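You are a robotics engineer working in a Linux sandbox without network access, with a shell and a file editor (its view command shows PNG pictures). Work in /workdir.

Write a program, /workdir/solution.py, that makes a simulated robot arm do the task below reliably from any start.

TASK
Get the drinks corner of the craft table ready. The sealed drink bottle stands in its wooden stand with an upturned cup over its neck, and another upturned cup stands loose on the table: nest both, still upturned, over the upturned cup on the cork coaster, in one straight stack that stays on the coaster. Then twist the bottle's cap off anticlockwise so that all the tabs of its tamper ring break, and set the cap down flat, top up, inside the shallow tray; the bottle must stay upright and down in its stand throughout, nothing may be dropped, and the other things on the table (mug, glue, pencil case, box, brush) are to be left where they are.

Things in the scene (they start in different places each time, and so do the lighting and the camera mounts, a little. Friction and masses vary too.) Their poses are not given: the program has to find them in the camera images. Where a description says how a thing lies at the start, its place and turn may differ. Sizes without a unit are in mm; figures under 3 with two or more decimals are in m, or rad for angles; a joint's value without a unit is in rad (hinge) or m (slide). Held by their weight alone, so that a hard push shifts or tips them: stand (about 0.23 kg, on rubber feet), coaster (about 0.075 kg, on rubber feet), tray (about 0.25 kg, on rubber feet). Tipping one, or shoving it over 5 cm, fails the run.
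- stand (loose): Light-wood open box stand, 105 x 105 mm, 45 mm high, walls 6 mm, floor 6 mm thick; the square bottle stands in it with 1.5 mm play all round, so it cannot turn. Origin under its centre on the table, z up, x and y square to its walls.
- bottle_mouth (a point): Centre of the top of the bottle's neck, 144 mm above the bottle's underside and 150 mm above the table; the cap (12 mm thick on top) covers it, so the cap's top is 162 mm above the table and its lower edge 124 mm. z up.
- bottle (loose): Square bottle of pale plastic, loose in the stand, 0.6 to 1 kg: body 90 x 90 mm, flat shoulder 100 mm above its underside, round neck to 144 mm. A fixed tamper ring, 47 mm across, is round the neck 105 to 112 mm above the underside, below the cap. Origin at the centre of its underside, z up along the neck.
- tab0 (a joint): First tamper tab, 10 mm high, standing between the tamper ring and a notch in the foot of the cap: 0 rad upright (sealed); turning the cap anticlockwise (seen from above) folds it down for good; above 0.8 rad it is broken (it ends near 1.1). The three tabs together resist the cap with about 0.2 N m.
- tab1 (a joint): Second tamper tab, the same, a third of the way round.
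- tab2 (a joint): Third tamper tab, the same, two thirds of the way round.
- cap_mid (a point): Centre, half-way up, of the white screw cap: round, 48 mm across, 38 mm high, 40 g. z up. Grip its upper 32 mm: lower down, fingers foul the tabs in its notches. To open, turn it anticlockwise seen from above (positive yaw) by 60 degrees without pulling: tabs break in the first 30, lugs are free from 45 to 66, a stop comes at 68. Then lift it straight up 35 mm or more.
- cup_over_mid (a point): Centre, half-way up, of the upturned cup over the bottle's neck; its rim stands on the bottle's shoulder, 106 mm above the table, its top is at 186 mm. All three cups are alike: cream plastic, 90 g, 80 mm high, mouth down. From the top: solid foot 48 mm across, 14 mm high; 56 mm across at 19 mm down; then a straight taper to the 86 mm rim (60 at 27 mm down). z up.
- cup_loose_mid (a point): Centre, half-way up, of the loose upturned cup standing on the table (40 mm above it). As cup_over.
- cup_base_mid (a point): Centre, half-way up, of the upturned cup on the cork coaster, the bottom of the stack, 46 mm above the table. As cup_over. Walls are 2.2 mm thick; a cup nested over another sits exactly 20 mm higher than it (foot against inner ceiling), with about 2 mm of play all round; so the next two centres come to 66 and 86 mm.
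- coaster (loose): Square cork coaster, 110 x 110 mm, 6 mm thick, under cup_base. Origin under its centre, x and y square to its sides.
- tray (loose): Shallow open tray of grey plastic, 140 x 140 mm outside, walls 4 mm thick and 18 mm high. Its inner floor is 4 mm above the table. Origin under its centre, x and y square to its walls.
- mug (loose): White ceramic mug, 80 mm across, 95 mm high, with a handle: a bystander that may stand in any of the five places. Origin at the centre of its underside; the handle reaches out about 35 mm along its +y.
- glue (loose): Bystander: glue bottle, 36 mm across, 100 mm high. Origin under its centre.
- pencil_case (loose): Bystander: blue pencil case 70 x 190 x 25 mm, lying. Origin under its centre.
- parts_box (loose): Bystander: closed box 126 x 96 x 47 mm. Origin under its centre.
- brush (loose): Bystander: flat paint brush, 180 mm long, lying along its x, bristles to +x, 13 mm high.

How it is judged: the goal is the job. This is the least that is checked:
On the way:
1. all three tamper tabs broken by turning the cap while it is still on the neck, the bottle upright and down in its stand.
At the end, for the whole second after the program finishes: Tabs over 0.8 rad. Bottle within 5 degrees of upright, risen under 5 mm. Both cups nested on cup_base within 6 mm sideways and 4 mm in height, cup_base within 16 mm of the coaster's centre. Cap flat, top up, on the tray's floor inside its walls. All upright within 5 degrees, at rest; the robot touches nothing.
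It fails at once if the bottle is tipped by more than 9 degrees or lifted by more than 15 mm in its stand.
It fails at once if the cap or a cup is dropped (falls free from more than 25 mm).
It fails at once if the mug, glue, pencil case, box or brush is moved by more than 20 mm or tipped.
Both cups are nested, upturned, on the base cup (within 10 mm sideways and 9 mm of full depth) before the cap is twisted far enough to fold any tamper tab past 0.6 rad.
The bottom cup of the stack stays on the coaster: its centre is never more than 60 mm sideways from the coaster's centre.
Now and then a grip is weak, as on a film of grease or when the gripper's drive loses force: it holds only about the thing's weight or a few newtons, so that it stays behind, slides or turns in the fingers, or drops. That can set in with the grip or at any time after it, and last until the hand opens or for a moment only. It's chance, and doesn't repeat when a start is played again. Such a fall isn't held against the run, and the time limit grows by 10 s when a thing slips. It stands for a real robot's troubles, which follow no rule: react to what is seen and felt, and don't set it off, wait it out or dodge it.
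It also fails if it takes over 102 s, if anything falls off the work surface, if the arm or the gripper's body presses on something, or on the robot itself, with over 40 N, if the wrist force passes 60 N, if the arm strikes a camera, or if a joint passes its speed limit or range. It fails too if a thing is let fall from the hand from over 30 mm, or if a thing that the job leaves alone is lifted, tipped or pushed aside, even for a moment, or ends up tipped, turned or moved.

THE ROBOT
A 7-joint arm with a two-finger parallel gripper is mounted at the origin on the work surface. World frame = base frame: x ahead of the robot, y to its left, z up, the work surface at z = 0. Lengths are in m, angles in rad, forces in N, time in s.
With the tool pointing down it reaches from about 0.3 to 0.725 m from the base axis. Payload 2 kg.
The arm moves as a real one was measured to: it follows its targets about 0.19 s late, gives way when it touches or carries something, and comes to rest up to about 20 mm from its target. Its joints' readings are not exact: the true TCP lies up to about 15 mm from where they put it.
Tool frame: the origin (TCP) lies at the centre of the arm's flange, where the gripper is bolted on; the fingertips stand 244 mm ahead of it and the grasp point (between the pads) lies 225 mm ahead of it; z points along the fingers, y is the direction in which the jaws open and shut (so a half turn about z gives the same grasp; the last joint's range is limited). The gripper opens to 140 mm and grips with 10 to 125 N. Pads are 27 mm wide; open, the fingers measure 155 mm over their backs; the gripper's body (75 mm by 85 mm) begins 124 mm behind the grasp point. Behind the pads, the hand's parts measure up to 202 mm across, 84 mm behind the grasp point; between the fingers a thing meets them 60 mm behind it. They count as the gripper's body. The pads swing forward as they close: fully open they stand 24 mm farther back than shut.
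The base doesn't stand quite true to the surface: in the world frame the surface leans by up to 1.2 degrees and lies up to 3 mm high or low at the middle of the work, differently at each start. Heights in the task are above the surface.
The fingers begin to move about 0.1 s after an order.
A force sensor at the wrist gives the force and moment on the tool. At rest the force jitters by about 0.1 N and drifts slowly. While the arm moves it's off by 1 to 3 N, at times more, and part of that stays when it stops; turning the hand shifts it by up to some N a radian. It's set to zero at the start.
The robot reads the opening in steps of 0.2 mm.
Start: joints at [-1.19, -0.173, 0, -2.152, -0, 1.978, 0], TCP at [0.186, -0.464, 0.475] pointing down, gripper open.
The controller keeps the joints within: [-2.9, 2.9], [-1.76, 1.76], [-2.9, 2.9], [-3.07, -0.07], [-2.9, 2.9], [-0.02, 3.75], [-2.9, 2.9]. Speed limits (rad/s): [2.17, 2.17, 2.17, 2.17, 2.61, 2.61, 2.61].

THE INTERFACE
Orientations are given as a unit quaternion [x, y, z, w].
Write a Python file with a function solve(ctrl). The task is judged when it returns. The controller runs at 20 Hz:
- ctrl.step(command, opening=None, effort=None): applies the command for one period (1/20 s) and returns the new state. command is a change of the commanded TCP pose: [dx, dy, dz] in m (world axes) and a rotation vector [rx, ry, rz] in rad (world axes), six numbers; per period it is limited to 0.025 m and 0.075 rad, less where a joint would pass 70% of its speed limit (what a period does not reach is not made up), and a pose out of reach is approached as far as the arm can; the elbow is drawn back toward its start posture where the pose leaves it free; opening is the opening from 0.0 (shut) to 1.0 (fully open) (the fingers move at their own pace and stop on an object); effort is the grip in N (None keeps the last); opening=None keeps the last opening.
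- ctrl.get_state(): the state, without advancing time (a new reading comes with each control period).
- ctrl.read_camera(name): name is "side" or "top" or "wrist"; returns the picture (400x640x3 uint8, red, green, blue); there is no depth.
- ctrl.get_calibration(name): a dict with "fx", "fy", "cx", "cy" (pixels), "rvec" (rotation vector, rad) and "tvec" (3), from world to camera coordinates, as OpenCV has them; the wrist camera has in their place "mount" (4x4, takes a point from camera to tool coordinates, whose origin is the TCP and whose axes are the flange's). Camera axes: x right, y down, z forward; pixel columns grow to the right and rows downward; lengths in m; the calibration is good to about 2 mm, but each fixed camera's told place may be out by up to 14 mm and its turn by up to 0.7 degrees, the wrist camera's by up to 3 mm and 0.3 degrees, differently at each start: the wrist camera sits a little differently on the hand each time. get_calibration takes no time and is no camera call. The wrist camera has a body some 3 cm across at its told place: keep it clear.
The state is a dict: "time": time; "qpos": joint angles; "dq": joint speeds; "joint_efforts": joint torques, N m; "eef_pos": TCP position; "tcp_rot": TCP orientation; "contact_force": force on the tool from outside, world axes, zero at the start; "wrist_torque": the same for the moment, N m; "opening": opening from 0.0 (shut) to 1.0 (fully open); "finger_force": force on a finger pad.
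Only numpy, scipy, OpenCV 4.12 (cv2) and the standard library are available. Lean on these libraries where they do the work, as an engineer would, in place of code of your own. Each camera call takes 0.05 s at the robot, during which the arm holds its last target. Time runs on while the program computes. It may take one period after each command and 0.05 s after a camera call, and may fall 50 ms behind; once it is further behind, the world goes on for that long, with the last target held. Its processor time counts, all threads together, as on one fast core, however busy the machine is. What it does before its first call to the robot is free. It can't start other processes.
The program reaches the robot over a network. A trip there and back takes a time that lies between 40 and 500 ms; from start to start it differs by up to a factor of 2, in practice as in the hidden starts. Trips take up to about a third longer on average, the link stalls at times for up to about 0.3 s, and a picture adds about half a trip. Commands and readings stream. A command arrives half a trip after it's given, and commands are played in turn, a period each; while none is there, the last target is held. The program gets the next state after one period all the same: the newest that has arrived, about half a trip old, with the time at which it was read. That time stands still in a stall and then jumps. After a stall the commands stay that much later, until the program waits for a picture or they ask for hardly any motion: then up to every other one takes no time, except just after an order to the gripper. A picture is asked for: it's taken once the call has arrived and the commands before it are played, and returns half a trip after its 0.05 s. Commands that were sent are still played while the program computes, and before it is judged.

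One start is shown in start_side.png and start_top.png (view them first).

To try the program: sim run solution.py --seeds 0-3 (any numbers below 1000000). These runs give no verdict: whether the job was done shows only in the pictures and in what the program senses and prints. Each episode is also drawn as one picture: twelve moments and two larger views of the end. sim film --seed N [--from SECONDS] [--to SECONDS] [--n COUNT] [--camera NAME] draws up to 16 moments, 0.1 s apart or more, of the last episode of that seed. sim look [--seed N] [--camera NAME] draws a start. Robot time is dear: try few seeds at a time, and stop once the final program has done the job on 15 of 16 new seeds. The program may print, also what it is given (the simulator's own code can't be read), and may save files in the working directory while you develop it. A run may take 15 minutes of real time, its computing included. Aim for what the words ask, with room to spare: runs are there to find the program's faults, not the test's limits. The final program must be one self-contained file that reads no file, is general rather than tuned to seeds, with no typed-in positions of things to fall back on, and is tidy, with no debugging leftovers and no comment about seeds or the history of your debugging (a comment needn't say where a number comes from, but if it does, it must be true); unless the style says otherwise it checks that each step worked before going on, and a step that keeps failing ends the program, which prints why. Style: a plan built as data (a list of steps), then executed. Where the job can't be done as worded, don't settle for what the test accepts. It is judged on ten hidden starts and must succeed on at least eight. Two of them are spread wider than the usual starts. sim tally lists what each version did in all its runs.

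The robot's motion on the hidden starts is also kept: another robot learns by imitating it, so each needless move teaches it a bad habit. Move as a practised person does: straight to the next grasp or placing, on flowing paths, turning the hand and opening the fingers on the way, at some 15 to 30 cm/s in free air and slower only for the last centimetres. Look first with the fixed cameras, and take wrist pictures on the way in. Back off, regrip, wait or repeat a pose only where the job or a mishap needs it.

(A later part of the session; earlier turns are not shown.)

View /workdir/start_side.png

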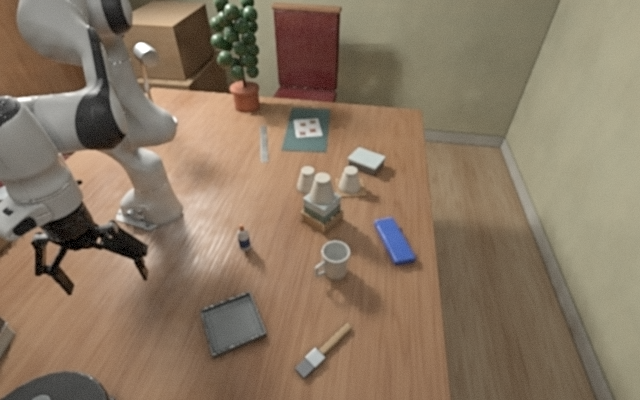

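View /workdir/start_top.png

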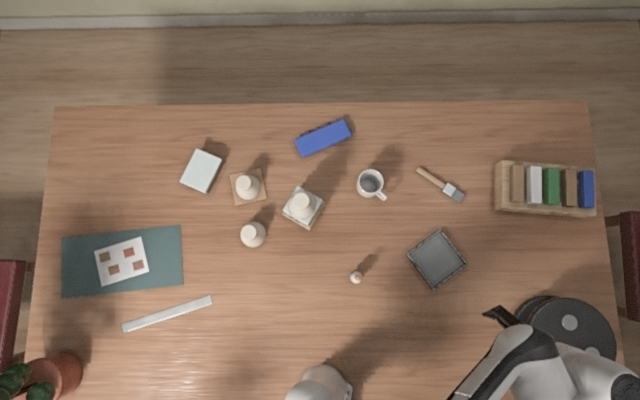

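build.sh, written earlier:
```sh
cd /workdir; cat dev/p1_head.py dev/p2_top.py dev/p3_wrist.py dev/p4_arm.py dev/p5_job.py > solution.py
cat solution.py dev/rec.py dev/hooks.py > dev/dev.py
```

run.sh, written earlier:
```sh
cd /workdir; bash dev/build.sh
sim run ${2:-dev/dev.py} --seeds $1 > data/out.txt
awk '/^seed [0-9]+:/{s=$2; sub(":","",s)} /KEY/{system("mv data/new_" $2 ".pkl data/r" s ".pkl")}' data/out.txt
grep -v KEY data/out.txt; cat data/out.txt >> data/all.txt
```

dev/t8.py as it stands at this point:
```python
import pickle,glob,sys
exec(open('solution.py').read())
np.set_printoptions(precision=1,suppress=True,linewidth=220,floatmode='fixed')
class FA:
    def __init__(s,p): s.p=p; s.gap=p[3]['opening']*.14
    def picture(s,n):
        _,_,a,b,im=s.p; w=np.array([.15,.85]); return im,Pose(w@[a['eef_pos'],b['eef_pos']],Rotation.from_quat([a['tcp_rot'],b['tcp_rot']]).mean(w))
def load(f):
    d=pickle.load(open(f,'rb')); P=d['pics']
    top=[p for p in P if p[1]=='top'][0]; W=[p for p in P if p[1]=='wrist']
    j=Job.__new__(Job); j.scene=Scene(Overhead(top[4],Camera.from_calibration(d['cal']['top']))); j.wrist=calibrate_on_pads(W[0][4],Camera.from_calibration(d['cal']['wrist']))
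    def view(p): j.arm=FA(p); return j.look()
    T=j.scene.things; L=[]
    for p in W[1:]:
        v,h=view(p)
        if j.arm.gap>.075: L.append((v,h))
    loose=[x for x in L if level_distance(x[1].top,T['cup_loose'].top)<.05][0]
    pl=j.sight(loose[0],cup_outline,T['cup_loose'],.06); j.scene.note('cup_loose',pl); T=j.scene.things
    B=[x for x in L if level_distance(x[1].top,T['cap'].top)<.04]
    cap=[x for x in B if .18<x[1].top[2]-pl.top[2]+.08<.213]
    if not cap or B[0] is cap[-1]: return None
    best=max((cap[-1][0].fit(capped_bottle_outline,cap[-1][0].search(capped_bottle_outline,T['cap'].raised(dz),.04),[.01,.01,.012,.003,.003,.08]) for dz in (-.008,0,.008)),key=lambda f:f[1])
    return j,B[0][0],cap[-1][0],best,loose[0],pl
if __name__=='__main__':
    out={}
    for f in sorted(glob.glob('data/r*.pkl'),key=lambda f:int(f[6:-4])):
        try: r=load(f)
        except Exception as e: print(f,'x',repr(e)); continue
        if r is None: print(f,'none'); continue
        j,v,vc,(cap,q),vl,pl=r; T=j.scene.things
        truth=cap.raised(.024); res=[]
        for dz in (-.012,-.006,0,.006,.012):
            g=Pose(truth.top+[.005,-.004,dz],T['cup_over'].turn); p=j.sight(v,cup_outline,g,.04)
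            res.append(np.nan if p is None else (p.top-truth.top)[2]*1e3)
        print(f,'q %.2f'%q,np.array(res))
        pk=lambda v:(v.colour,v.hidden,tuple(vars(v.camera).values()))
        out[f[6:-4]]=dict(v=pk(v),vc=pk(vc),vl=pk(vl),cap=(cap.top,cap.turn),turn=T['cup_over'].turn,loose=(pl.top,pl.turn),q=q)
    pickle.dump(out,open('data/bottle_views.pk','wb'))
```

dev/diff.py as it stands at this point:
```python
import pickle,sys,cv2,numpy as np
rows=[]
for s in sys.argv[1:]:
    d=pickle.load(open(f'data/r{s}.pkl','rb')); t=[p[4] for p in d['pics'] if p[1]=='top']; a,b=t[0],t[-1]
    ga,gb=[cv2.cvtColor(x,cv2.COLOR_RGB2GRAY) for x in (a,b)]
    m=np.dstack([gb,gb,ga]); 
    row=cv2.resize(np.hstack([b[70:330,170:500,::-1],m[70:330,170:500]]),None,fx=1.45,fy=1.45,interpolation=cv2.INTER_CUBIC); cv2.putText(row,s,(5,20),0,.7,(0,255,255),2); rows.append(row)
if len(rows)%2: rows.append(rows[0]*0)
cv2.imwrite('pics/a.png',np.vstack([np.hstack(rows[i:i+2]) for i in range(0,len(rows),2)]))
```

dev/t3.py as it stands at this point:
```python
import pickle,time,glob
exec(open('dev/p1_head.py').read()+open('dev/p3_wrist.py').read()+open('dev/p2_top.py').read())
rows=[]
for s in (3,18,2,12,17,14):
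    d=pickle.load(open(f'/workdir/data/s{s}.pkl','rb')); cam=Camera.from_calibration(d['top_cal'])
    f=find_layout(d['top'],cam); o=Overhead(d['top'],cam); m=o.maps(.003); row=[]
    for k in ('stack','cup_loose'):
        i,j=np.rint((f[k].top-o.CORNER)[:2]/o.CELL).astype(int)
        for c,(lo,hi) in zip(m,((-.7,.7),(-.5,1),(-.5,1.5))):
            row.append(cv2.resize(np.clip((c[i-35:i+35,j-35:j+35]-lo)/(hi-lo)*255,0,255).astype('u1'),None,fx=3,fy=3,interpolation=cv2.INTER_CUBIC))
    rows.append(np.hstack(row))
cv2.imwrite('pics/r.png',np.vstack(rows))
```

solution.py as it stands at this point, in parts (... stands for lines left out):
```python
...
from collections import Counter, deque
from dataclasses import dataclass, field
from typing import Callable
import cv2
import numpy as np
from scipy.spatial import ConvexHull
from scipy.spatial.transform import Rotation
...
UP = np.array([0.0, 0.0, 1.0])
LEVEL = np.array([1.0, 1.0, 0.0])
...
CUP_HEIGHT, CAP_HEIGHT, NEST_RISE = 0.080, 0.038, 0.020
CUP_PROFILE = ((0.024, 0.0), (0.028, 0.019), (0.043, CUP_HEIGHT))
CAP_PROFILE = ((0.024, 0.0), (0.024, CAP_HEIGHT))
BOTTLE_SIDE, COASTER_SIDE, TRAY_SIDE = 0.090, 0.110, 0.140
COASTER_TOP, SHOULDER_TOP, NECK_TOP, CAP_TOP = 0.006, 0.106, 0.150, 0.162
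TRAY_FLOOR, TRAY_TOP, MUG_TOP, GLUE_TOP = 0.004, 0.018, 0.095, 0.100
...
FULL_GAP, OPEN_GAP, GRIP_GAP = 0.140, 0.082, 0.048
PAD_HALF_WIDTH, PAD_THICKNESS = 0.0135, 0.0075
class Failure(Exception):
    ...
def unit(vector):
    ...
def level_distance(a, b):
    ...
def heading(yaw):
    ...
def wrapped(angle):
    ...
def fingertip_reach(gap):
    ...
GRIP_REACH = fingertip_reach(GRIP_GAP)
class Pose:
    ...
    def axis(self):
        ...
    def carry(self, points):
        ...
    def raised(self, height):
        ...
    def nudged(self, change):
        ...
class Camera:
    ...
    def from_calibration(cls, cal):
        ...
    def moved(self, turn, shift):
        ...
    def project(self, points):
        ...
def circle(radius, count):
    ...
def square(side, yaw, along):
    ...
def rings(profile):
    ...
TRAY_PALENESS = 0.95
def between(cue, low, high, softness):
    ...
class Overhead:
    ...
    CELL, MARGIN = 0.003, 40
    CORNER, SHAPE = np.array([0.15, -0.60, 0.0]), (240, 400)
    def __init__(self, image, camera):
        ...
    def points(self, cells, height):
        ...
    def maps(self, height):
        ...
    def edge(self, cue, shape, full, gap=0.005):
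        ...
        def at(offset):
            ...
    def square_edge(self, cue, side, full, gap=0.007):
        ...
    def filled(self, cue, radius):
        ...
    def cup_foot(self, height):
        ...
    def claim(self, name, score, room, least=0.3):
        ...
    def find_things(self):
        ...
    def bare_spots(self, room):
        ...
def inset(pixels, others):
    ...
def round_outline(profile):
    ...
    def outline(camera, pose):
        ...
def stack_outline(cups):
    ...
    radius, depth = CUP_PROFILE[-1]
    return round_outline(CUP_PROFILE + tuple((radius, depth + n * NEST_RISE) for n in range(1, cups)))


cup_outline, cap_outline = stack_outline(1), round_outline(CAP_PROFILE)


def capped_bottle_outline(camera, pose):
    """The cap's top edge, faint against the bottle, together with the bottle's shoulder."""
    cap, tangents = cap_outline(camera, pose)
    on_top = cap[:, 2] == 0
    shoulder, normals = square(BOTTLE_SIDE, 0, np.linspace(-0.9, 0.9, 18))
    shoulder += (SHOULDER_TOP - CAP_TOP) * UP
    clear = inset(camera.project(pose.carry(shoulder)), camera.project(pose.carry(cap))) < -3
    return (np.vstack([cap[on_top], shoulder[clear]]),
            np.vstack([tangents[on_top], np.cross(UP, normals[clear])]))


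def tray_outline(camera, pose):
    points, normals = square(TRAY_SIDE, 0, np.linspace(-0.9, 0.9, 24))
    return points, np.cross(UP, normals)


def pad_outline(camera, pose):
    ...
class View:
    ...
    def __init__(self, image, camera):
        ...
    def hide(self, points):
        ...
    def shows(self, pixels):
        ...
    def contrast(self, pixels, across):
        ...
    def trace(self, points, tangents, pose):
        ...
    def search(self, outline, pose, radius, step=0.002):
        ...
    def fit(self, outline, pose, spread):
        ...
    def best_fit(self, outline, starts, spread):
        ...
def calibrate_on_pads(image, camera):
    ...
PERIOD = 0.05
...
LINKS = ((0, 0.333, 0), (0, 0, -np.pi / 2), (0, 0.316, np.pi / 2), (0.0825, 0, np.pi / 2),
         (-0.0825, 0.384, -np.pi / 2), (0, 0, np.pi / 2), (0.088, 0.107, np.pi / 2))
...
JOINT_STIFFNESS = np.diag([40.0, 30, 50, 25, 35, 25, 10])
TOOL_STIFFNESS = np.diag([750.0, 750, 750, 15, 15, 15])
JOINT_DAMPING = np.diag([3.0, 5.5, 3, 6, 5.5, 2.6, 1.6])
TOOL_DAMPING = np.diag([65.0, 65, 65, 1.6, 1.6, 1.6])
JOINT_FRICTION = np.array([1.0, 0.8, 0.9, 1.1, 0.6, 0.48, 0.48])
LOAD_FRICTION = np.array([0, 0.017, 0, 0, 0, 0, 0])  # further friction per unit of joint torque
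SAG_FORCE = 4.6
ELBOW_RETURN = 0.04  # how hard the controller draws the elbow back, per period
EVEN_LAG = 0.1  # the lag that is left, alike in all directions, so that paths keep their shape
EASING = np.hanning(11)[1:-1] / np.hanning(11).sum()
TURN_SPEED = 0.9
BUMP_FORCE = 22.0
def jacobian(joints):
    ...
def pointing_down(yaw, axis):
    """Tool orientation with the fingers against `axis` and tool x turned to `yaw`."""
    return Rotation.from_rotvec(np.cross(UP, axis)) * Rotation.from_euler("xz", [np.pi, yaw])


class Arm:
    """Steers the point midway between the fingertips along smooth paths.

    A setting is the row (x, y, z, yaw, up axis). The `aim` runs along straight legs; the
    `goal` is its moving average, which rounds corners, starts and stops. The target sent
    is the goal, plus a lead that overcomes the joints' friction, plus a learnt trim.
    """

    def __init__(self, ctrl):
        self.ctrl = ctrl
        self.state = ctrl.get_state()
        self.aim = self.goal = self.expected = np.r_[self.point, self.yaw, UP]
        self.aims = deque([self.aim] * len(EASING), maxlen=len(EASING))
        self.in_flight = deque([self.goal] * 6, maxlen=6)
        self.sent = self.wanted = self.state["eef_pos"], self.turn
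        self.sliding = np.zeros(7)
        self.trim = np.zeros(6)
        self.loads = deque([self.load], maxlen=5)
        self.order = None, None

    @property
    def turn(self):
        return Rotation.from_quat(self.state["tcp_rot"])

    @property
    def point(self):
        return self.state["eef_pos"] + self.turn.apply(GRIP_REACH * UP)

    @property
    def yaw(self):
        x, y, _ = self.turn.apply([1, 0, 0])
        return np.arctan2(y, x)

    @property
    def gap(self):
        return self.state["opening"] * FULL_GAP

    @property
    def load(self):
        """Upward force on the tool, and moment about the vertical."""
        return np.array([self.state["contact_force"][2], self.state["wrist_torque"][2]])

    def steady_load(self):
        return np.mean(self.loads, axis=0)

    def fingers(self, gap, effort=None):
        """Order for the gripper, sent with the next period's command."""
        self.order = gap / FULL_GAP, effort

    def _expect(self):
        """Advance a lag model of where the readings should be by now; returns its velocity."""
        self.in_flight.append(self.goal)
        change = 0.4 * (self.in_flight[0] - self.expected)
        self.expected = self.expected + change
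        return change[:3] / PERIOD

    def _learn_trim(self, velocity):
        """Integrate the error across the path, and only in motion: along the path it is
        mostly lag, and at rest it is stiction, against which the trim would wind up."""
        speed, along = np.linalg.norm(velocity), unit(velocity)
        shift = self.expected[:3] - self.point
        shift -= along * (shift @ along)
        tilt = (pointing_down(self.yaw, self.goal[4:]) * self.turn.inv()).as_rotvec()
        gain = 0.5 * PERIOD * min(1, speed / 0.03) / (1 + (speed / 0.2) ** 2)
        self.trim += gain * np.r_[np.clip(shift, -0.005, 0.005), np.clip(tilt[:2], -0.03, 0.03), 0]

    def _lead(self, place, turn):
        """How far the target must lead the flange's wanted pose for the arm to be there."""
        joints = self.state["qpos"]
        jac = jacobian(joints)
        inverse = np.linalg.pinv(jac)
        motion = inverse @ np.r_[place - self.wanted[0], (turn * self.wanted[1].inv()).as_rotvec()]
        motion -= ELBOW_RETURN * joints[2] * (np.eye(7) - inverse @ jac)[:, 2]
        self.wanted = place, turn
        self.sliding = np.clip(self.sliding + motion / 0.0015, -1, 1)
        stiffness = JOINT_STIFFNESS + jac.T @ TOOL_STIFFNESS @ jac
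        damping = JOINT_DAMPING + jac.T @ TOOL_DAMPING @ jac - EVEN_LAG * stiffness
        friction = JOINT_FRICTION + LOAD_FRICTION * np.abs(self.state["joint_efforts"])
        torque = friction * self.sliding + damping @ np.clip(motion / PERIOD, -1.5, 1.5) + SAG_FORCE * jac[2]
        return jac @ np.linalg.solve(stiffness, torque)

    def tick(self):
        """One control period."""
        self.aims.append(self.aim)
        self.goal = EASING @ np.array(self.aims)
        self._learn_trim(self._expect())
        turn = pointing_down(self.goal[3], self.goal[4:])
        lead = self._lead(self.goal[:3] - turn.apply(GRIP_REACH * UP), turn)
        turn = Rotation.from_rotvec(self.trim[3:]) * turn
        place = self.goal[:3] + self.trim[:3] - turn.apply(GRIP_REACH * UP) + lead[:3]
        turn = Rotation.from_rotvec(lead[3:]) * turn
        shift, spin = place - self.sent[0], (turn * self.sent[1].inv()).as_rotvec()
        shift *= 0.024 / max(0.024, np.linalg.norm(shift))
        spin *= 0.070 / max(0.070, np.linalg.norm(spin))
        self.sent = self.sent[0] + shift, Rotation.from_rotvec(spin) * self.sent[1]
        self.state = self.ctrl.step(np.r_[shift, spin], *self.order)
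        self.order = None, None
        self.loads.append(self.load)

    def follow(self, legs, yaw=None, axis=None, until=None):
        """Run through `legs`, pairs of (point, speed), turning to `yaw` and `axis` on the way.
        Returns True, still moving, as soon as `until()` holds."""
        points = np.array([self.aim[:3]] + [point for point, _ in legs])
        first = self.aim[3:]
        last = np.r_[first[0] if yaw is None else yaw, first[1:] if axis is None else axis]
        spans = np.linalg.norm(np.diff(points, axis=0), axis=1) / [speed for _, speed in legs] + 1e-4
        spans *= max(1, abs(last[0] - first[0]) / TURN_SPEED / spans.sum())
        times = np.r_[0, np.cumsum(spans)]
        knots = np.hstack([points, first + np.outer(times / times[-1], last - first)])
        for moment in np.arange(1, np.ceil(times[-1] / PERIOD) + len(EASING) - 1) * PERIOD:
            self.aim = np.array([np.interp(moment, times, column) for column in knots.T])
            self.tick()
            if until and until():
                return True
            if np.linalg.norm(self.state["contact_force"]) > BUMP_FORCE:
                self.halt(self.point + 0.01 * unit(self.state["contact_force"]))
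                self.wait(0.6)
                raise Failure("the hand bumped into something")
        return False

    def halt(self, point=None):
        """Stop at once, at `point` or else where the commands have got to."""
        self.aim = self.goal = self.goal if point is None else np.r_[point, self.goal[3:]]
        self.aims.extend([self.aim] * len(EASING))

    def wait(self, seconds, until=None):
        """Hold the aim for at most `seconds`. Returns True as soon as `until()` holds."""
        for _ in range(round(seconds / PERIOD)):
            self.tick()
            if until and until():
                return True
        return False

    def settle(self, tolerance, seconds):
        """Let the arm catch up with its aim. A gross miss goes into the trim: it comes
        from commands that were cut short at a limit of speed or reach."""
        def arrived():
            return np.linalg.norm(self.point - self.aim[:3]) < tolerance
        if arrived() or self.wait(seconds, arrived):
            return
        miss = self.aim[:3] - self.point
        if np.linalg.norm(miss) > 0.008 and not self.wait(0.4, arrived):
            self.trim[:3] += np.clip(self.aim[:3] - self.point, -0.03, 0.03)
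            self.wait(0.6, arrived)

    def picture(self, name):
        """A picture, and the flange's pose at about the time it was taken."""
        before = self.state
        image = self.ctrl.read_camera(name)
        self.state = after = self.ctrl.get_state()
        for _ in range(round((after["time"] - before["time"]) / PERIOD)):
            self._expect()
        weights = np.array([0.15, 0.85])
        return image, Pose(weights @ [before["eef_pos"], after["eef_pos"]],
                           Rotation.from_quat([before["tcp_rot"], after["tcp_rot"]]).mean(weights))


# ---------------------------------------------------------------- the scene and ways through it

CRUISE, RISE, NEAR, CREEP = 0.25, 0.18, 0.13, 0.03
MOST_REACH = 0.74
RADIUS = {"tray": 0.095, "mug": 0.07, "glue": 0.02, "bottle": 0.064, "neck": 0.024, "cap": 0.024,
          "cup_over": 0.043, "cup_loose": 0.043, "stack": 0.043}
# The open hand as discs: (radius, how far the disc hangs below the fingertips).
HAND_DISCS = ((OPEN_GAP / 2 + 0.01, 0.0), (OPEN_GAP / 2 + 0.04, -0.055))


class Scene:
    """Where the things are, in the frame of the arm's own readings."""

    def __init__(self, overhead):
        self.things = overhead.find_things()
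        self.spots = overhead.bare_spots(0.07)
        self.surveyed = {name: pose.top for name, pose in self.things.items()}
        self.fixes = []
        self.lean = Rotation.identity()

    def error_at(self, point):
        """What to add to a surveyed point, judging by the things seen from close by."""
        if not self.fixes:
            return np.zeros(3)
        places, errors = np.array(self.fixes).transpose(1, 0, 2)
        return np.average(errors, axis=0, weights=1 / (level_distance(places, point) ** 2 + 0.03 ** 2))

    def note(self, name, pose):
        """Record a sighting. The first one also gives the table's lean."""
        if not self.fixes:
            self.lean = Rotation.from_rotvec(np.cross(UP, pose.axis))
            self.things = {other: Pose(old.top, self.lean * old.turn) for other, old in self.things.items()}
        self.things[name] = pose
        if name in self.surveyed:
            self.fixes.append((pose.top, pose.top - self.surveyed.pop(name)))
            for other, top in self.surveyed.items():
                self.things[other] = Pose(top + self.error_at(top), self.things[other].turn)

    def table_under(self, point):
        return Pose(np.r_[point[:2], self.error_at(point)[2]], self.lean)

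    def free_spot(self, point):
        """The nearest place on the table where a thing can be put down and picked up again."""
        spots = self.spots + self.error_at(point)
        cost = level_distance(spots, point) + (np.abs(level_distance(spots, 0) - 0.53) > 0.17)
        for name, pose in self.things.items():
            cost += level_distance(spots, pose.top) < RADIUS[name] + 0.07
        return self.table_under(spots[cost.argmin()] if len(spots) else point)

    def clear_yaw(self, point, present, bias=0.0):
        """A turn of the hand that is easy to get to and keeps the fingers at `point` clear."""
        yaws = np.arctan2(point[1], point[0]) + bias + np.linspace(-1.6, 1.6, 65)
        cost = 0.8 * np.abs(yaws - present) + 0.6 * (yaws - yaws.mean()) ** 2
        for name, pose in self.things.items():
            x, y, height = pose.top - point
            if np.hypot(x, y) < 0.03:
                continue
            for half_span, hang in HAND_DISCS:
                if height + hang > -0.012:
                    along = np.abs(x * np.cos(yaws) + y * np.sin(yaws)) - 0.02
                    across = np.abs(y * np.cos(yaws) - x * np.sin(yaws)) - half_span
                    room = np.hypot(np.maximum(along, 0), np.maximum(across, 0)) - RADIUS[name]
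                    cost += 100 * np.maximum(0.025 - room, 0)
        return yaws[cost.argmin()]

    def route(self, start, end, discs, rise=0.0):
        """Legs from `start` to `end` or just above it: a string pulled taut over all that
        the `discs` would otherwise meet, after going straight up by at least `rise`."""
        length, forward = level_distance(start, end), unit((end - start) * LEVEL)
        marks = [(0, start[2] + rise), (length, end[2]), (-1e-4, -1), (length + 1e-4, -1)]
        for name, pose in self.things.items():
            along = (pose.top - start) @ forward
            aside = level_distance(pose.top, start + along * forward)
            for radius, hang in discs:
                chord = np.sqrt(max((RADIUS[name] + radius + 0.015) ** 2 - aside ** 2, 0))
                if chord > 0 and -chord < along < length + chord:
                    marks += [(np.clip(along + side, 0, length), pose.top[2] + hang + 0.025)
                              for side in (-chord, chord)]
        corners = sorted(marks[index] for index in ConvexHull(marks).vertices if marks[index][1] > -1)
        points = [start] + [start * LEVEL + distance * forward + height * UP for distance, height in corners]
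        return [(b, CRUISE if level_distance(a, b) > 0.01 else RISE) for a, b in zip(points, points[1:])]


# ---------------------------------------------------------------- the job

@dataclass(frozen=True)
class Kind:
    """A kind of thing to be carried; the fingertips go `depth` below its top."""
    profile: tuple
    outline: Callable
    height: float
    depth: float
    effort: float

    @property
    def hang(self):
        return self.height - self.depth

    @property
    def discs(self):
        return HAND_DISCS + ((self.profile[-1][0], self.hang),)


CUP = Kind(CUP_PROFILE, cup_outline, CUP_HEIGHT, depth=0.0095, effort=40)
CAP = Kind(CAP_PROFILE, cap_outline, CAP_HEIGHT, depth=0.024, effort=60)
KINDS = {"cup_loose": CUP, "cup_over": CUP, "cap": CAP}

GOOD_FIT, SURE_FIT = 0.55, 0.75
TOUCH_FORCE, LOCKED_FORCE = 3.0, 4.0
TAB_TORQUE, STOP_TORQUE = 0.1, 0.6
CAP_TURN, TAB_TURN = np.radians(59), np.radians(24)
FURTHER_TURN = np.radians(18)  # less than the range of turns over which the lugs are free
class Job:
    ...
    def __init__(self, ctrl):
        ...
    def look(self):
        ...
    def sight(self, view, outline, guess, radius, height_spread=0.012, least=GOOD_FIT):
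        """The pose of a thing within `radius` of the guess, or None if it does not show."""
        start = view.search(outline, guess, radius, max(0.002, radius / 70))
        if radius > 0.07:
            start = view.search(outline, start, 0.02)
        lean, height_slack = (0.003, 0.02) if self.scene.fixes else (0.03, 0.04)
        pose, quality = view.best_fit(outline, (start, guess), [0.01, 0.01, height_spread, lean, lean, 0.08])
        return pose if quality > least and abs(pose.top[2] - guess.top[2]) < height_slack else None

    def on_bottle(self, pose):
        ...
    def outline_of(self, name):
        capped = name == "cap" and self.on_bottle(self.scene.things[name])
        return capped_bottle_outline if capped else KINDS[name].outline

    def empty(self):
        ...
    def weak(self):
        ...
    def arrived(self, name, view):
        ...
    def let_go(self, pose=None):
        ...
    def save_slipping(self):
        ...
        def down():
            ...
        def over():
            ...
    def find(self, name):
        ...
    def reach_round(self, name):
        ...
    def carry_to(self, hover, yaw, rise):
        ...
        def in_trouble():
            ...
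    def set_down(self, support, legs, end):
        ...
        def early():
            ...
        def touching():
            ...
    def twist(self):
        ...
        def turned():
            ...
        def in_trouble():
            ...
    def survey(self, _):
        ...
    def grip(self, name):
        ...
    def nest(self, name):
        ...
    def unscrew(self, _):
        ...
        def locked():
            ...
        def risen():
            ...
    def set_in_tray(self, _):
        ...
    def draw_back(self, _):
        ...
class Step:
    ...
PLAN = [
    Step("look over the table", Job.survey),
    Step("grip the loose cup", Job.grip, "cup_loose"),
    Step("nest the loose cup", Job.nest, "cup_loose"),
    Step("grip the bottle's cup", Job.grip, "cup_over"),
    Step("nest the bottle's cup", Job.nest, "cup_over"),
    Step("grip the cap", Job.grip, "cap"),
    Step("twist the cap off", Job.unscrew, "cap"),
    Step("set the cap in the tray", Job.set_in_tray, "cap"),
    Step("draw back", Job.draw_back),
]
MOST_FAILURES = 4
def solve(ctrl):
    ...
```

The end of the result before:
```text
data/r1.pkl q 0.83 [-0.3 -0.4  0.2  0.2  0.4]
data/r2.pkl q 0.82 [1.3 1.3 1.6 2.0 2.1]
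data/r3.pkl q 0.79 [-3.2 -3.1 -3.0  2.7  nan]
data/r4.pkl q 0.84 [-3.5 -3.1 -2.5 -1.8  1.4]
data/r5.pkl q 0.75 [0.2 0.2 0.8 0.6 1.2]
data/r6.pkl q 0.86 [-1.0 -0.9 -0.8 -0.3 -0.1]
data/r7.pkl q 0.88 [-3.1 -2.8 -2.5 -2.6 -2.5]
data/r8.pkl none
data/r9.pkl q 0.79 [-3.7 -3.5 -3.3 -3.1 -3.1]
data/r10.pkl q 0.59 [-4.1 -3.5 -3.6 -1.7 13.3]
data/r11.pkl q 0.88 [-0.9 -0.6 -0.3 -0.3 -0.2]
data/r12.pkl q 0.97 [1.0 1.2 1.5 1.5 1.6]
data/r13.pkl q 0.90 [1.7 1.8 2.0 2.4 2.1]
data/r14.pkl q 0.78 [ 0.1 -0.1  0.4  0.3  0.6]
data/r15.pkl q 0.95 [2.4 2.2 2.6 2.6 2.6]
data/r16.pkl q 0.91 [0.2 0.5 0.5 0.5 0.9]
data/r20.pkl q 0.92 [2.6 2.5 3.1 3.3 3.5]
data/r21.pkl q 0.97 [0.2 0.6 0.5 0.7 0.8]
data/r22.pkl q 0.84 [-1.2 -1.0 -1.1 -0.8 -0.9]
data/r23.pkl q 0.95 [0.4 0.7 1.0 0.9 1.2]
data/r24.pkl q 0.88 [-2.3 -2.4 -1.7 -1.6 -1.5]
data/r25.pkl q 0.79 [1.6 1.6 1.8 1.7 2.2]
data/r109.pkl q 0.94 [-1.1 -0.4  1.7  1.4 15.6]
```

```bash
cd /workdir && cat > dev/t9.py <<'E'
import pickle,time
exec(open('solution.py').read())
np.set_printoptions(precision=1,suppress=True,linewidth=220,floatmode='fixed')
D=pickle.load(open('data/bottle_views.pk','rb'))
def mk(t): v=View.__new__(View); v.colour,v.hidden=t[:2]; v.camera=Camera(*t[2]); return v
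def on_sh(base,depth,rim):
    def outline(camera,pose):
        pts,tan=base(camera,pose); keep=(pts[:,2]==0)|rim
        sh,n=square(BOTTLE_SIDE,0,np.linspace(-.9,.9,18)); sh-=depth*UP
        clear=inset(camera.project(pose.carry(sh)),camera.project(pose.carry(pts)))<-3
        return np.vstack([pts[keep],sh[clear]]),np.vstack([tan[keep],np.cross(UP,n[clear])])
    return outline
SP=[.01,.01,.012,.003,.003,.08]
def single(v,o,g): return v.best_fit(o,(v.search(o,g,.04),g),SP)
def multi(v,o,g): return v.best_fit(o,(v.search(o,g.raised(dz),.04) for dz in (0,-.01,.01)),SP)
A=on_sh(cup_outline,.08,False); B=on_sh(cup_outline,.08,True)
def two(v,g):
    p,q=multi(v,A,g); p2,q2=v.fit(cup_outline,p,[.002,.002,.0005,.003,.003,0]); return p2,q
V={'old':lambda v,g:single(v,cup_outline,g),'multi':lambda v,g:multi(v,cup_outline,g),'A':lambda v,g:single(v,A,g),'Amulti':lambda v,g:multi(v,A,g),'B':lambda v,g:single(v,B,g),'Bmulti':lambda v,g:multi(v,B,g),'two':two}
rng=np.random.default_rng(0)
from multiprocessing import Pool
def run(k):
    f=V[k]; E=[];Q=[]; t=time.process_time(); rng=np.random.default_rng(0)
    for s,d in D.items():
        if d['q']<.7: continue
        v=mk(d['v']); truth=Pose(*d['cap']).raised(.024)
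        for dz in (-.016,-.01,0,.01,.016):
            p,q=f(v,Pose(truth.top+[*rng.uniform(-.015,.015,2),dz],d['turn'])); E.append((p.top-truth.top)*1e3); Q.append(q)
    E=np.array(E);Q=np.array(Q)
    return k,'z mean %.1f sd %.1f max %.1f n>5: %d | xy rms %.1f max %.1f | q min %.2f med %.2f | %.0f ms'%(E[:,2].mean(),E[:,2].std(),abs(E[:,2]).max(),(abs(E[:,2])>5).sum(),np.sqrt((E[:,:2]**2).sum(1).mean()),np.hypot(E[:,0],E[:,1]).max(),Q.min(),np.median(Q),(time.process_time()-t)/len(E)*1e3)
def runcap(m):
    E=[];Q=[]; rng=np.random.default_rng(0)
    for s,d in D.items():
        if d['q']<.7: continue
        v=mk(d['vc']); truth=Pose(*d['cap'])
        for dz in (-.016,-.01,0,.01,.016):
            p,q=[single,multi][m](v,capped_bottle_outline,Pose(truth.top+[*rng.uniform(-.015,.015,2),dz],d['turn'])); E.append((p.top-truth.top)*1e3); Q.append(q)
    E=np.array(E); return 'cap',m,abs(E).max(0),(abs(E[:,2])>5).sum(),min(Q)
with Pool(4) as p:
    for r in p.map(run,V)+p.map(runcap,[0,1]): print(*r)
E
OMP_NUM_THREADS=1 python3 dev/t9.py
```

```text
old z mean 1.0 sd 3.7 max 15.5 n>5: 7 | xy rms 2.2 max 5.5 | q min 0.46 med 0.75 | 16 ms
multi z mean 0.1 sd 2.4 max 15.5 n>5: 1 | xy rms 2.0 max 5.5 | q min 0.56 med 0.76 | 32 ms
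A z mean 0.7 sd 2.5 max 10.7 n>5: 6 | xy rms 1.8 max 4.6 | q min 0.54 med 0.82 | 15 ms
Amulti z mean 0.5 sd 2.4 max 10.1 n>5: 6 | xy rms 1.7 max 3.7 | q min 0.57 med 0.82 | 23 ms
B z mean 0.8 sd 2.5 max 12.6 n>5: 3 | xy rms 1.8 max 5.2 | q min 0.55 med 0.75 | 23 ms
Bmulti z mean 0.6 sd 2.1 max 10.5 n>5: 2 | xy rms 1.7 max 3.9 | q min 0.57 med 0.76 | 47 ms
two z mean 0.5 sd 2.3 max 9.9 n>5: 4 | xy rms 1.9 max 3.9 | q min 0.57 med 0.82 | 27 ms
cap 0 [ 1.0  5.4 17.2] 1 0.6640625
cap 1 [0.3 0.2 0.7] 0 0.7404580152671756
```

```bash
cd /workdir && python3 - <<'E'
s=open('dev/t9.py').read()
s=s.replace("def two(v,g):",'''def on_sh2(m,withsh=True):
    def outline(camera,pose):
        pts,tan=cup_outline(camera,pose)
        sh,n=square(BOTTLE_SIDE,0,np.linspace(-1,1,18)); sh-=.08*UP
        a,b=camera.project(pose.carry(pts)),camera.project(pose.carry(sh))
        clear=(inset(b,a)<-m)&withsh; keep=(pts[:,2]==0)|(abs(inset(a,b))>m)
        return np.vstack([pts[keep],sh[clear]]),np.vstack([tan[keep],np.cross(UP,n[clear])])
    return outline
def s3(v,o,g):
    c=[v.fit(o,v.search(o,g.raised(dz),.04),SP) for dz in (0,-.01,.01)]; return max(c,key=lambda f:f[1])
def two(v,g):''')
s=s.replace("rng=np.random.default_rng(0)\nfrom","V={'multi':V['multi'],'s3':lambda v,g:s3(v,cup_outline,g),'A3':lambda v,g:s3(v,A,g),'C3':lambda v,g:single(v,on_sh2(3),g),'C5':lambda v,g:single(v,on_sh2(5),g),'C3m':lambda v,g:multi(v,on_sh2(3),g),'C5m':lambda v,g:multi(v,on_sh2(5),g),'D5m':lambda v,g:multi(v,on_sh2(5,False),g)}\nfrom")
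s=s.replace("E.append((p.top-truth.top)*1e3); Q.append(q)\n    E=np.array(E);Q","E.append((p.top-truth.top)*1e3); Q.append(q)\n            if abs(E[-1][2])>5: bad.append('%s/%d:%.0f(%.2f)'%(s,dz*1e3,E[-1][2],q))\n    E=np.array(E);Q").replace("f=V[k];","f=V[k]; bad=[];").replace("/len(E)*1e3)\n","/len(E)*1e3),bad\n").replace("+p.map(runcap,[0,1])","")
open('dev/t10.py','w').write(s)
E
OMP_NUM_THREADS=1 python3 dev/t10.py
```

```text
multi z mean 0.1 sd 2.4 max 15.5 n>5: 1 | xy rms 2.0 max 5.5 | q min 0.56 med 0.76 | 31 ms ['109/16:16(0.56)']
s3 z mean 0.1 sd 2.4 max 15.5 n>5: 1 | xy rms 2.0 max 5.5 | q min 0.56 med 0.76 | 34 ms ['109/16:16(0.56)']
A3 z mean 0.5 sd 2.4 max 10.1 n>5: 6 | xy rms 1.8 max 3.7 | q min 0.57 med 0.84 | 37 ms ['4/-16:-7(0.61)', '4/-10:-6(0.63)', '4/0:-5(0.64)', '4/10:-5(0.64)', '4/16:-5(0.67)', '5/16:10(0.57)']
C3 z mean 0.4 sd 2.0 max 10.0 n>5: 3 | xy rms 1.7 max 4.2 | q min 0.57 med 0.79 | 19 ms ['3/16:9(0.63)', '4/16:6(0.60)', '5/10:10(0.59)']
C5 z mean 0.1 sd 1.6 max 4.0 n>5: 0 | xy rms 1.6 max 3.3 | q min 0.54 med 0.80 | 17 ms []
C3m z mean 0.0 sd 1.5 max 3.5 n>5: 0 | xy rms 1.6 max 3.3 | q min 0.60 med 0.80 | 36 ms []
C5m z mean -0.0 sd 1.8 max 10.7 n>5: 1 | xy rms 1.7 max 3.9 | q min 0.61 med 0.81 | 27 ms ['5/16:11(0.63)']
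D5m z mean -0.8 sd 2.0 max 9.0 n>5: 1 | xy rms 1.9 max 3.7 | q min 0.68 med 0.84 | 19 ms ['25/-16:-9(0.68)']
```

```bash
cd /workdir && python3 - <<'E'
import pickle,numpy as np
D=pickle.load(open('data/bottle_views.pk','rb')); R=[]
for s,d in D.items():
    c,l,t=d['cap'][0],d['loose'][0],d['loose'][1]; a=t.apply([0,0,1]); dx=(c-l)[:2]
    R.append(((c[2]-.162-l[2]+.08)*1e3,-(a[:2]@dx)*1e3,np.linalg.norm(dx))); print(s,np.round(R[-1],2),np.degrees(a[:2]).round(1))
R=np.array(R); 
for k in (0,.3,.5,.7,1): e=R[:,0]-k*R[:,1]; print(k,np.sqrt((e**2).mean()).round(2),abs(e).max().round(1))
E
```

```text
1 [-1.55 -4.56  0.17] [0.3 1.7]
2 [-3.21  2.82  0.32] [-1.8  0.2]
3 [ 6.93 -6.85  0.5 ] [-1.9  1.3]
4 [3.51 6.28 0.21] [-0.7  1.6]
5 [ 6.29 -3.96  0.44] [-0.4  0.6]
6 [ 3.4  -6.56  0.3 ] [-0.6  1.1]
7 [-8.57 -7.59  0.44] [-2.1 -0.3]
9 [ 0.56 -8.32  0.25] [0.3 1.9]
10 [-1.84  3.57  0.31] [-0.6  0.3]
11 [-0.66 -8.67  0.37] [-1.1  2. ]
12 [ -4.12 -10.14   0.23] [-1.4  2.3]
13 [ 0.63 -5.46  0.35] [-0.7  0.6]
14 [ -2.33 -19.35   0.61] [-0.7  2.2]
15 [ 4.1  -4.48  0.37] [-1.2  0.5]
16 [1.94 4.42 0.16] [-1.   1.5]
20 [ -3.62 -14.45   0.32] [-1.3  2.5]
21 [ -2.23 -11.71   0.35] [-0.1  1.9]
22 [ 0.71 -1.56  0.2 ] [-1.   1.4]
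23 [ 0.16 -8.44  0.49] [-1.2  2. ]
24 [-2.66 -1.1   0.49] [-2.  -0.2]
25 [ 4.66 10.75  0.66] [-0.4  0.9]
109 [ -6.29 -14.8    0.39] [-1.2  2.2]
0 3.88 8.6
0.3 3.79 9.0
0.5 4.64 10.4
0.7 5.91 11.7
1 8.15 17.0
```

```bash
cd /workdir && cat > dev/t11.py <<'E'
import sys; sys.argv=['x']
src=open('dev/t8.py').read().split("if __name__")[0]; exec(src)
rows=[]
for s in [20,21,22,23,24,25,109,11,12,13,14,15,16]:
    f=f'data/r{s}.pkl'; j,v,vc,(cap,q),vl,pl=load(f); d=pickle.load(open(f,'rb')); W=[p for p in d['pics'] if p[1]=='wrist']; T=j.scene.things
    FR=[.01,.01,.012,.03,.03,.08]; out=[np.degrees(pl.axis[:2])]
    def free(v,o,p):
        for _ in range(3): p,q=v.fit(o,p,FR)
        return p,q
    p,q=free(vc,capped_bottle_outline,Pose(cap.top,Rotation.from_rotvec(np.cross(cap.axis,UP))*cap.turn)); out.append(np.degrees(p.axis[:2]))
    j.arm=FA(W[-1]); vv,h=j.look(); t=T['tray']; t=Pose(t.top,Rotation.from_rotvec(np.cross(t.axis,UP))*t.turn)
    p,q2=free(vv,tray_outline,vv.search(tray_outline,t,.03)); out.append(np.degrees(p.axis[:2]))
    j.arm=FA(W[3]); vv,h2=j.look(); p,q3=free(vv,stack_outline(2),vv.search(stack_outline(2),Pose(h2.top+.009*UP),.01)); out.append(np.degrees(p.axis[:2]))
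    print(s,*out,'q %.2f %.2f %.2f'%(q,q2,q3),'az',np.degrees([np.arctan2(x[1],x[0]) for x in (pl.top,cap.top,t.top,p.top)]).round()); rows.append(out)
print(np.mean(rows,0),np.std(rows,0))
E
OMP_NUM_THREADS=1 python3 dev/t11.py
```

```text
20 [-1.3  2.5] [-1.5  1.5] [-1.4 -1.7] [-1.2  2.6] q 0.91 0.91 0.93 az [-23.0   9.0   1.0 -39.0]
21 [-0.1  1.9] [-0.1  1.1] [2.5 1.9] [0.4 1.9] q 0.95 0.88 0.89 az [-15.0  15.0  -5.0 -35.0]
22 [-1.0  1.4] [0.3 0.9] [1.3 2.4] [-0.1  1.3] q 0.79 0.91 0.88 az [  7.0   2.0  29.0 -24.0]
23 [-1.2  2.0] [-1.7  1.3] [-2.1 -3.1] [-1.5  1.5] q 0.94 0.94 0.93 az [-27.0  17.0  22.0  -1.0]
24 [-2.0 -0.2] [-1.0  0.0] [-0.4 -3.4] [-1.7  0.1] q 0.92 0.88 0.86 az [ 27.0 -20.0   3.0  -6.0]
25 [-0.4  0.9] [0.9 1.4] [-0.9 -0.0] [0.1 1.5] q 0.88 0.89 0.87 az [ 34.0 -33.0  20.0  -5.0]
109 [-1.2  2.2] [-0.7  2.4] [-1.2  1.8] [-0.9  0.9] q 0.93 0.94 0.86 az [-22.0  18.0  -9.0  35.0]
11 [-1.1  2.0] [0.1 0.0] [-1.4 -0.0] [-0.6  1.8] q 0.80 0.89 0.82 az [-46.0  -7.0  37.0  10.0]
12 [-1.4  2.3] [-1.4  1.5] [1.0 0.9] [-0.6  2.6] q 0.95 0.82 0.83 az [-19.0   5.0  22.0 -42.0]
13 [-0.7  0.6] [-0.2 -0.4] [-0.1  3.2] [-0.5  1.3] q 0.87 0.93 0.82 az [ 12.0  42.0 -41.0 -17.0]
14 [-0.7  2.2] [-1.9  1.2] [0.4 2.1] [-0.0  0.6] q 0.85 0.87 0.84 az [-43.0  20.0  -0.0  28.0]
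15 [-1.2  0.5] [-1.3 -0.3] [-5.3 -1.5] [-2.2 -1.4] q 0.95 0.84 0.96 az [-22.0  15.0  12.0  40.0]
16 [-1.0  1.5] [-0.6  1.3] [1.7 2.1] [-0.5  0.9] q 0.91 0.87 0.89 az [  5.0 -10.0 -30.0  18.0]
[[-1.0  1.5]
 [-0.7  0.9]
 [-0.5  0.3]
 [-0.7  1.2]] [[0.5 0.8]
 [0.8 0.8]
 [1.9 2.1]
 [0.7 1.0]]
```

```bash
cd /workdir && cp solution.py dev/solution_v1.py && python3 - <<'E'
p='dev/p3_wrist.py'; s=open(p).read()
old=s[s.index('def capped_bottle_outline'):s.index('def tray_outline')]
new='''def with_shoulder(outline, top_height):
    """Outline of a thing on the bottle, against which it is faint, together with the bottle's
    shoulder. Where the two run close, one could be taken for the other, so both are left out."""
    shoulder, normals = square(BOTTLE_SIDE, 0, np.linspace(-1, 1, 18))
    shoulder += (SHOULDER_TOP - top_height) * UP

    def joint_outline(camera, pose):
        points, tangents = outline(camera, pose)
        thing, bottle = camera.project(pose.carry(points)), camera.project(pose.carry(shoulder))
        keep = (points[:, 2] == 0) | (np.abs(inset(thing, bottle)) > 4)
        clear = inset(bottle, thing) < -4
        return (np.vstack([points[keep], shoulder[clear]]),
                np.vstack([tangents[keep], np.cross(UP, normals[clear])]))
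    return joint_outline


'''
s=s.replace(old,new); open(p,'w').write(s)
E
bash dev/build.sh; cat > dev/t12.py <<'E'
import pickle,time
exec(open('solution.py').read())
np.set_printoptions(precision=1,suppress=True,linewidth=220,floatmode='fixed')
D=pickle.load(open('data/bottle_views.pk','rb'))
def mk(t): v=View.__new__(View); v.colour,v.hidden=t[:2]; v.camera=Camera(*t[2]); return v
SP=[.01,.01,.012,.003,.003,.08]
def multi(v,o,g): return v.best_fit(o,(v.search(o,g.raised(dz),.04) for dz in (0,-.01,.01)),SP)
V={'cup':('v',with_shoulder(cup_outline,.186),.024),'cap full':('vc',with_shoulder(cap_outline,.162),0),'cap top':('vc',with_shoulder(round_outline(CAP_PROFILE[:1]),.162),0)}
def run(k):
    key,o,up=V[k]; E=[];Q=[]; rng=np.random.default_rng(1)
    for s,d in D.items():
        if d['q']<.7: continue
        v=mk(d[key]); truth=Pose(*d['cap']).raised(up)
        for dz in (-.016,-.01,0,.01,.016):
            p,q=multi(v,o,Pose(truth.top+[*rng.uniform(-.015,.015,2),dz],d['turn'])); E.append((p.top-truth.top)*1e3); Q.append(q)
    E=np.array(E); return k,E.mean(0),E.std(0),abs(E).max(0),'q %.2f %.2f'%(min(Q),np.median(Q))
from multiprocessing import Pool
with Pool(3) as p:
    for r in p.map(run,V): print(*r)
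E
OMP_NUM_THREADS=1 python3 dev/t12.py
```

```text
cup [ 0.3 -0.9 -0.0] [0.8 1.1 1.5] [1.7 2.9 3.4] q 0.61 0.81
cap full [ 0.2 -0.0 -0.3] [0.2 0.2 0.3] [0.9 0.6 1.1] q 0.71 0.81
cap top [-0.0 -0.0 -0.0] [0.1 0.1 0.3] [0.6 0.3 0.9] q 0.70 0.85
```

```bash
cd /workdir && python3 - <<'E'
p='dev/p3_wrist.py'; s=open(p).read()
s=s.replace('def with_shoulder(outline, top_height):','def with_shoulder(outline, depth):').replace('    shoulder += (SHOULDER_TOP - top_height) * UP\n\n    def joint','    shoulder -= depth * UP\n\n    def joint')
s=s.replace('''    """Outline of a thing on the bottle, against which it is faint, together with the bottle's
    shoulder. Where the two run close, one could be taken for the other, so both are left out."""''','''    """Outline of a thing on the bottle, against which it is faint, together with the shoulder
    `depth` below its top. Where the two run close they could be mixed up, so both are left out."""''')
open(p,'w').write(s)
p='dev/p5_job.py'; s=open(p).read()
def rep(a,b):
    global s
    assert s.count(a)==1,a
    s=s.replace(a,b)
rep('''        start = view.search(outline, guess, radius, max(0.002, radius / 70))
        if radius > 0.07:
            start = view.search(outline, start, 0.02)
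        lean, height_slack = (0.003, 0.02) if self.scene.fixes else (0.03, 0.04)
        pose, quality = view.best_fit(outline, (start, guess), [0.01, 0.01, height_spread, lean, lean, 0.08])
''','''        def starts():
            for share in (0, -0.8, 0.8):
                start = view.search(outline, guess.raised(share * height_spread), radius, max(0.002, radius / 70))
                yield view.search(outline, start, 0.02) if radius > 0.07 else start
            yield guess
        lean, height_slack = (0.003, 0.02) if self.scene.fixes else (0.03, 0.04)
        pose, quality = view.best_fit(outline, starts(), [0.01, 0.01, height_spread, lean, lean, 0.08])
''')
rep('''        capped = name == "cap" and self.on_bottle(self.scene.things[name])
        return capped_bottle_outline if capped else KINDS[name].outline
''','''        kind, pose = KINDS[name], self.scene.things[name]
        return with_shoulder(kind.outline, kind.over_shoulder) if self.on_bottle(pose) else kind.outline
''')
rep('''    """A kind of thing to be carried; the fingertips go `depth` below its top."""
    profile: tuple
    outline: Callable
    height: float
    depth: float
''','''    """A kind of thing to be carried."""
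    profile: tuple
    outline: Callable
    height: float
    over_shoulder: float  # of its top, when it is on the bottle
    depth: float  # of the fingertips below its top
''')
rep('CUP = Kind(CUP_PROFILE, cup_outline, CUP_HEIGHT, depth','CUP = Kind(CUP_PROFILE, cup_outline, CUP_HEIGHT, over_shoulder=CUP_HEIGHT, depth')
rep('CAP = Kind(CAP_PROFILE, cap_outline, CAP_HEIGHT, depth','CAP = Kind(CAP_PROFILE, cap_outline, CAP_HEIGHT, over_shoulder=CAP_TOP - SHOULDER_TOP, depth')
open(p,'w').write(s)
E
bash dev/run.sh 109; bash dev/run.sh 26-28; awk 'length>116' solution.py
```

```text
seed 109: ran (33.22 s, 0.21 s of it while the program computed)
  peaks (forces smoothed over 0.04 s; joint_speed as a share of its limit): {'wrist_N': 9.92, 'joint_speed': 0.36}
  printed:
      #46 cup [ 3.6 11.0  9.7] q 0.92 n 119 
      in hand [-3.2  0.7 10.5] q 0.88
      #145 outlin [11.0 -1.2 -1.1] q 0.81 n 67 
      touch [ 0.6  2.0 -6.9]
      #186 outlin [ 0.9  2.1 -5.1] q 0.81 n 90 
      #222 joint_ [-0.0  6.9 -5.2] q 0.85 n 137 
      in hand [-1.3  0.4 10.0] q 0.70
      #285 outlin [ 2.7 -0.8  0.2] q 0.91 n 44 
      touch [-1.1  0.7  1.7]
      #316 outlin [-2.0  1.3  1.3] q 0.80 n 90 
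      #346 joint_ [ 0.4  0.2 -0.3] q 0.84 n 161 
    24.6 s, twist the cap off: the grip went weak, so it was put down.
      #452 joint_ [ 0.3 -0.4 -0.1] q 0.91 n 148 
      in hand [-1.6  0.6 24.4] q 0.92
      #527 tray_o [ 1.0 -0.7 -0.4] q 1.00 n 73 
      touch [-2.0  1.0  5.9]
      #550 cap [-0.9  1.3  3.0] q 0.81 n 68 
    Done after 31.6 s.
seed 109 drawn, picture: /workdir/pics/film_67_109.png
1 run
seed 26: ran (28.81 s, 0.24 s of it while the program computed)
  peaks (forces smoothed over 0.04 s; joint_speed as a share of its limit): {'wrist_N': 12.65, 'joint_speed': 0.46}
  printed:
      #63 cup [ 24.4 -16.3   2.5] q 0.96 n 112 
      in hand [-2.8  1.4 11.6] q 0.95
      #126 outlin [-3.0  0.9  0.1] q 0.93 n 89 
      touch [-0.1  3.6  2.5]
      #159 outlin [1.6 3.1 1.5] q 0.85 n 87 
      #194 joint_ [ 0.2 -0.2  3.6] q 0.87 n 135 
      in hand [-1.2  0.7 11.0] q 0.92
      #266 outlin [ 1.4 -3.1 -0.0] q 0.97 n 64 
      touch [-0.2  2.7 -0.2]
      #299 outlin [0.5 2.0 0.9] q 0.80 n 93 
      #333 joint_ [1.0 0.1 1.6] q 0.77 n 161 
      in hand [-0.5  1.0 21.2] q 0.89
      #450 tray_o [ 1.9 -3.4 -4.1] q 1.00 n 71 
      touch [-2.5 -1.8  5.9]
      #473 cap [-0.4 -2.5  2.9] q 0.86 n 69 
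    Done after 27.3 s.
seed 27: ran (36.13 s, 0.23 s of it while the program computed)
  peaks (forces smoothed over 0.04 s; joint_speed as a share of its limit): {'wrist_N': 11.19, 'joint_speed': 0.48}
  printed:
      #49 cup [-7.6 -9.9  2.9] q 0.90 n 115 
    6.2 s, nest the loose cup: the grip went weak, so it was put down.
      #114 cup [0.7 1.8 0.7] q 0.98 n 110 
    8.8 s, nest the loose cup: the grip went weak, so it was put down.
      in hand [-0.9  1.5  2.6] q 0.92
      #207 outlin [-1.5  3.0  0.2] q 0.97 n 76 
      touch [-0.8  2.5  4.6]
      #240 outlin [0.4 1.5 2.6] q 0.99 n 86 
      #279 joint_ [10.9  1.3  3.7] q 0.83 n 133 
      in hand [-0.8  0.6  8.8] q 0.98
      #355 outlin [-0.5  0.6  0.8] q 0.90 n 77 
      touch [-1.2 -1.2 -3.8]
      #393 outlin [-0.3 -0.4 -0.7] q 0.91 n 92 
      #431 joint_ [-0.3  0.7  3.8] q 0.71 n 161 
      in hand [-0.4  0.7 21.6] q 0.90
      #552 tray_o [ 5.8  9.4 -5.4] q 0.92 n 71 
      touch [-3.9 -1.2  5.9]
      #580 cap [-0.7  1.0  0.4] q 0.76 n 68 
    Done after 34.4 s.
seed 28: ran (32.61 s, 0.24 s of it while the program computed)
  peaks (forces smoothed over 0.04 s; joint_speed as a share of its limit): {'wrist_N': 8.03, 'joint_speed': 0.36}
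  printed:
      #65 cup [ 15.2 -23.7   5.9] q 0.87 n 113 
      in hand [-1.8  0.4 10.3] q 0.93
      #169 outlin [-14.5   3.6  -1.4] q 0.87 n 90 
      touch [0.3 0.4 2.2]
      #204 outlin [ 1.0 -0.8  2.4] q 0.77 n 86 
      #240 joint_ [ 0.4 -7.8  1.7] q 0.79 n 131 
      in hand [-1.4  0.3 10.6] q 0.87
      #309 outlin [-0.6  0.3  2.6] q 0.90 n 47 
      touch [ 0.2 -0.6 -4.0]
      #346 outlin [ 1.1 -1.4 -3.0] q 0.74 n 91 
      #380 joint_ [ 0.8  0.4 -1.1] q 0.81 n 161 
      in hand [-0.9 -0.2 23.9] q 0.91
      #507 tray_o [ 3.4 -1.2  0.3] q 1.00 n 70 
      touch [-0.9 -1.0  4.2]
      #533 cap [ 0.5 -0.8  1.7] q 0.87 n 68 
    Done after 30.9 s.
seed 26 drawn, picture: /workdir/pics/film_70_26.png
seed 27 drawn, picture: /workdir/pics/film_70_27.png
seed 28 drawn, picture: /workdir/pics/film_70_28.png
3 run
```

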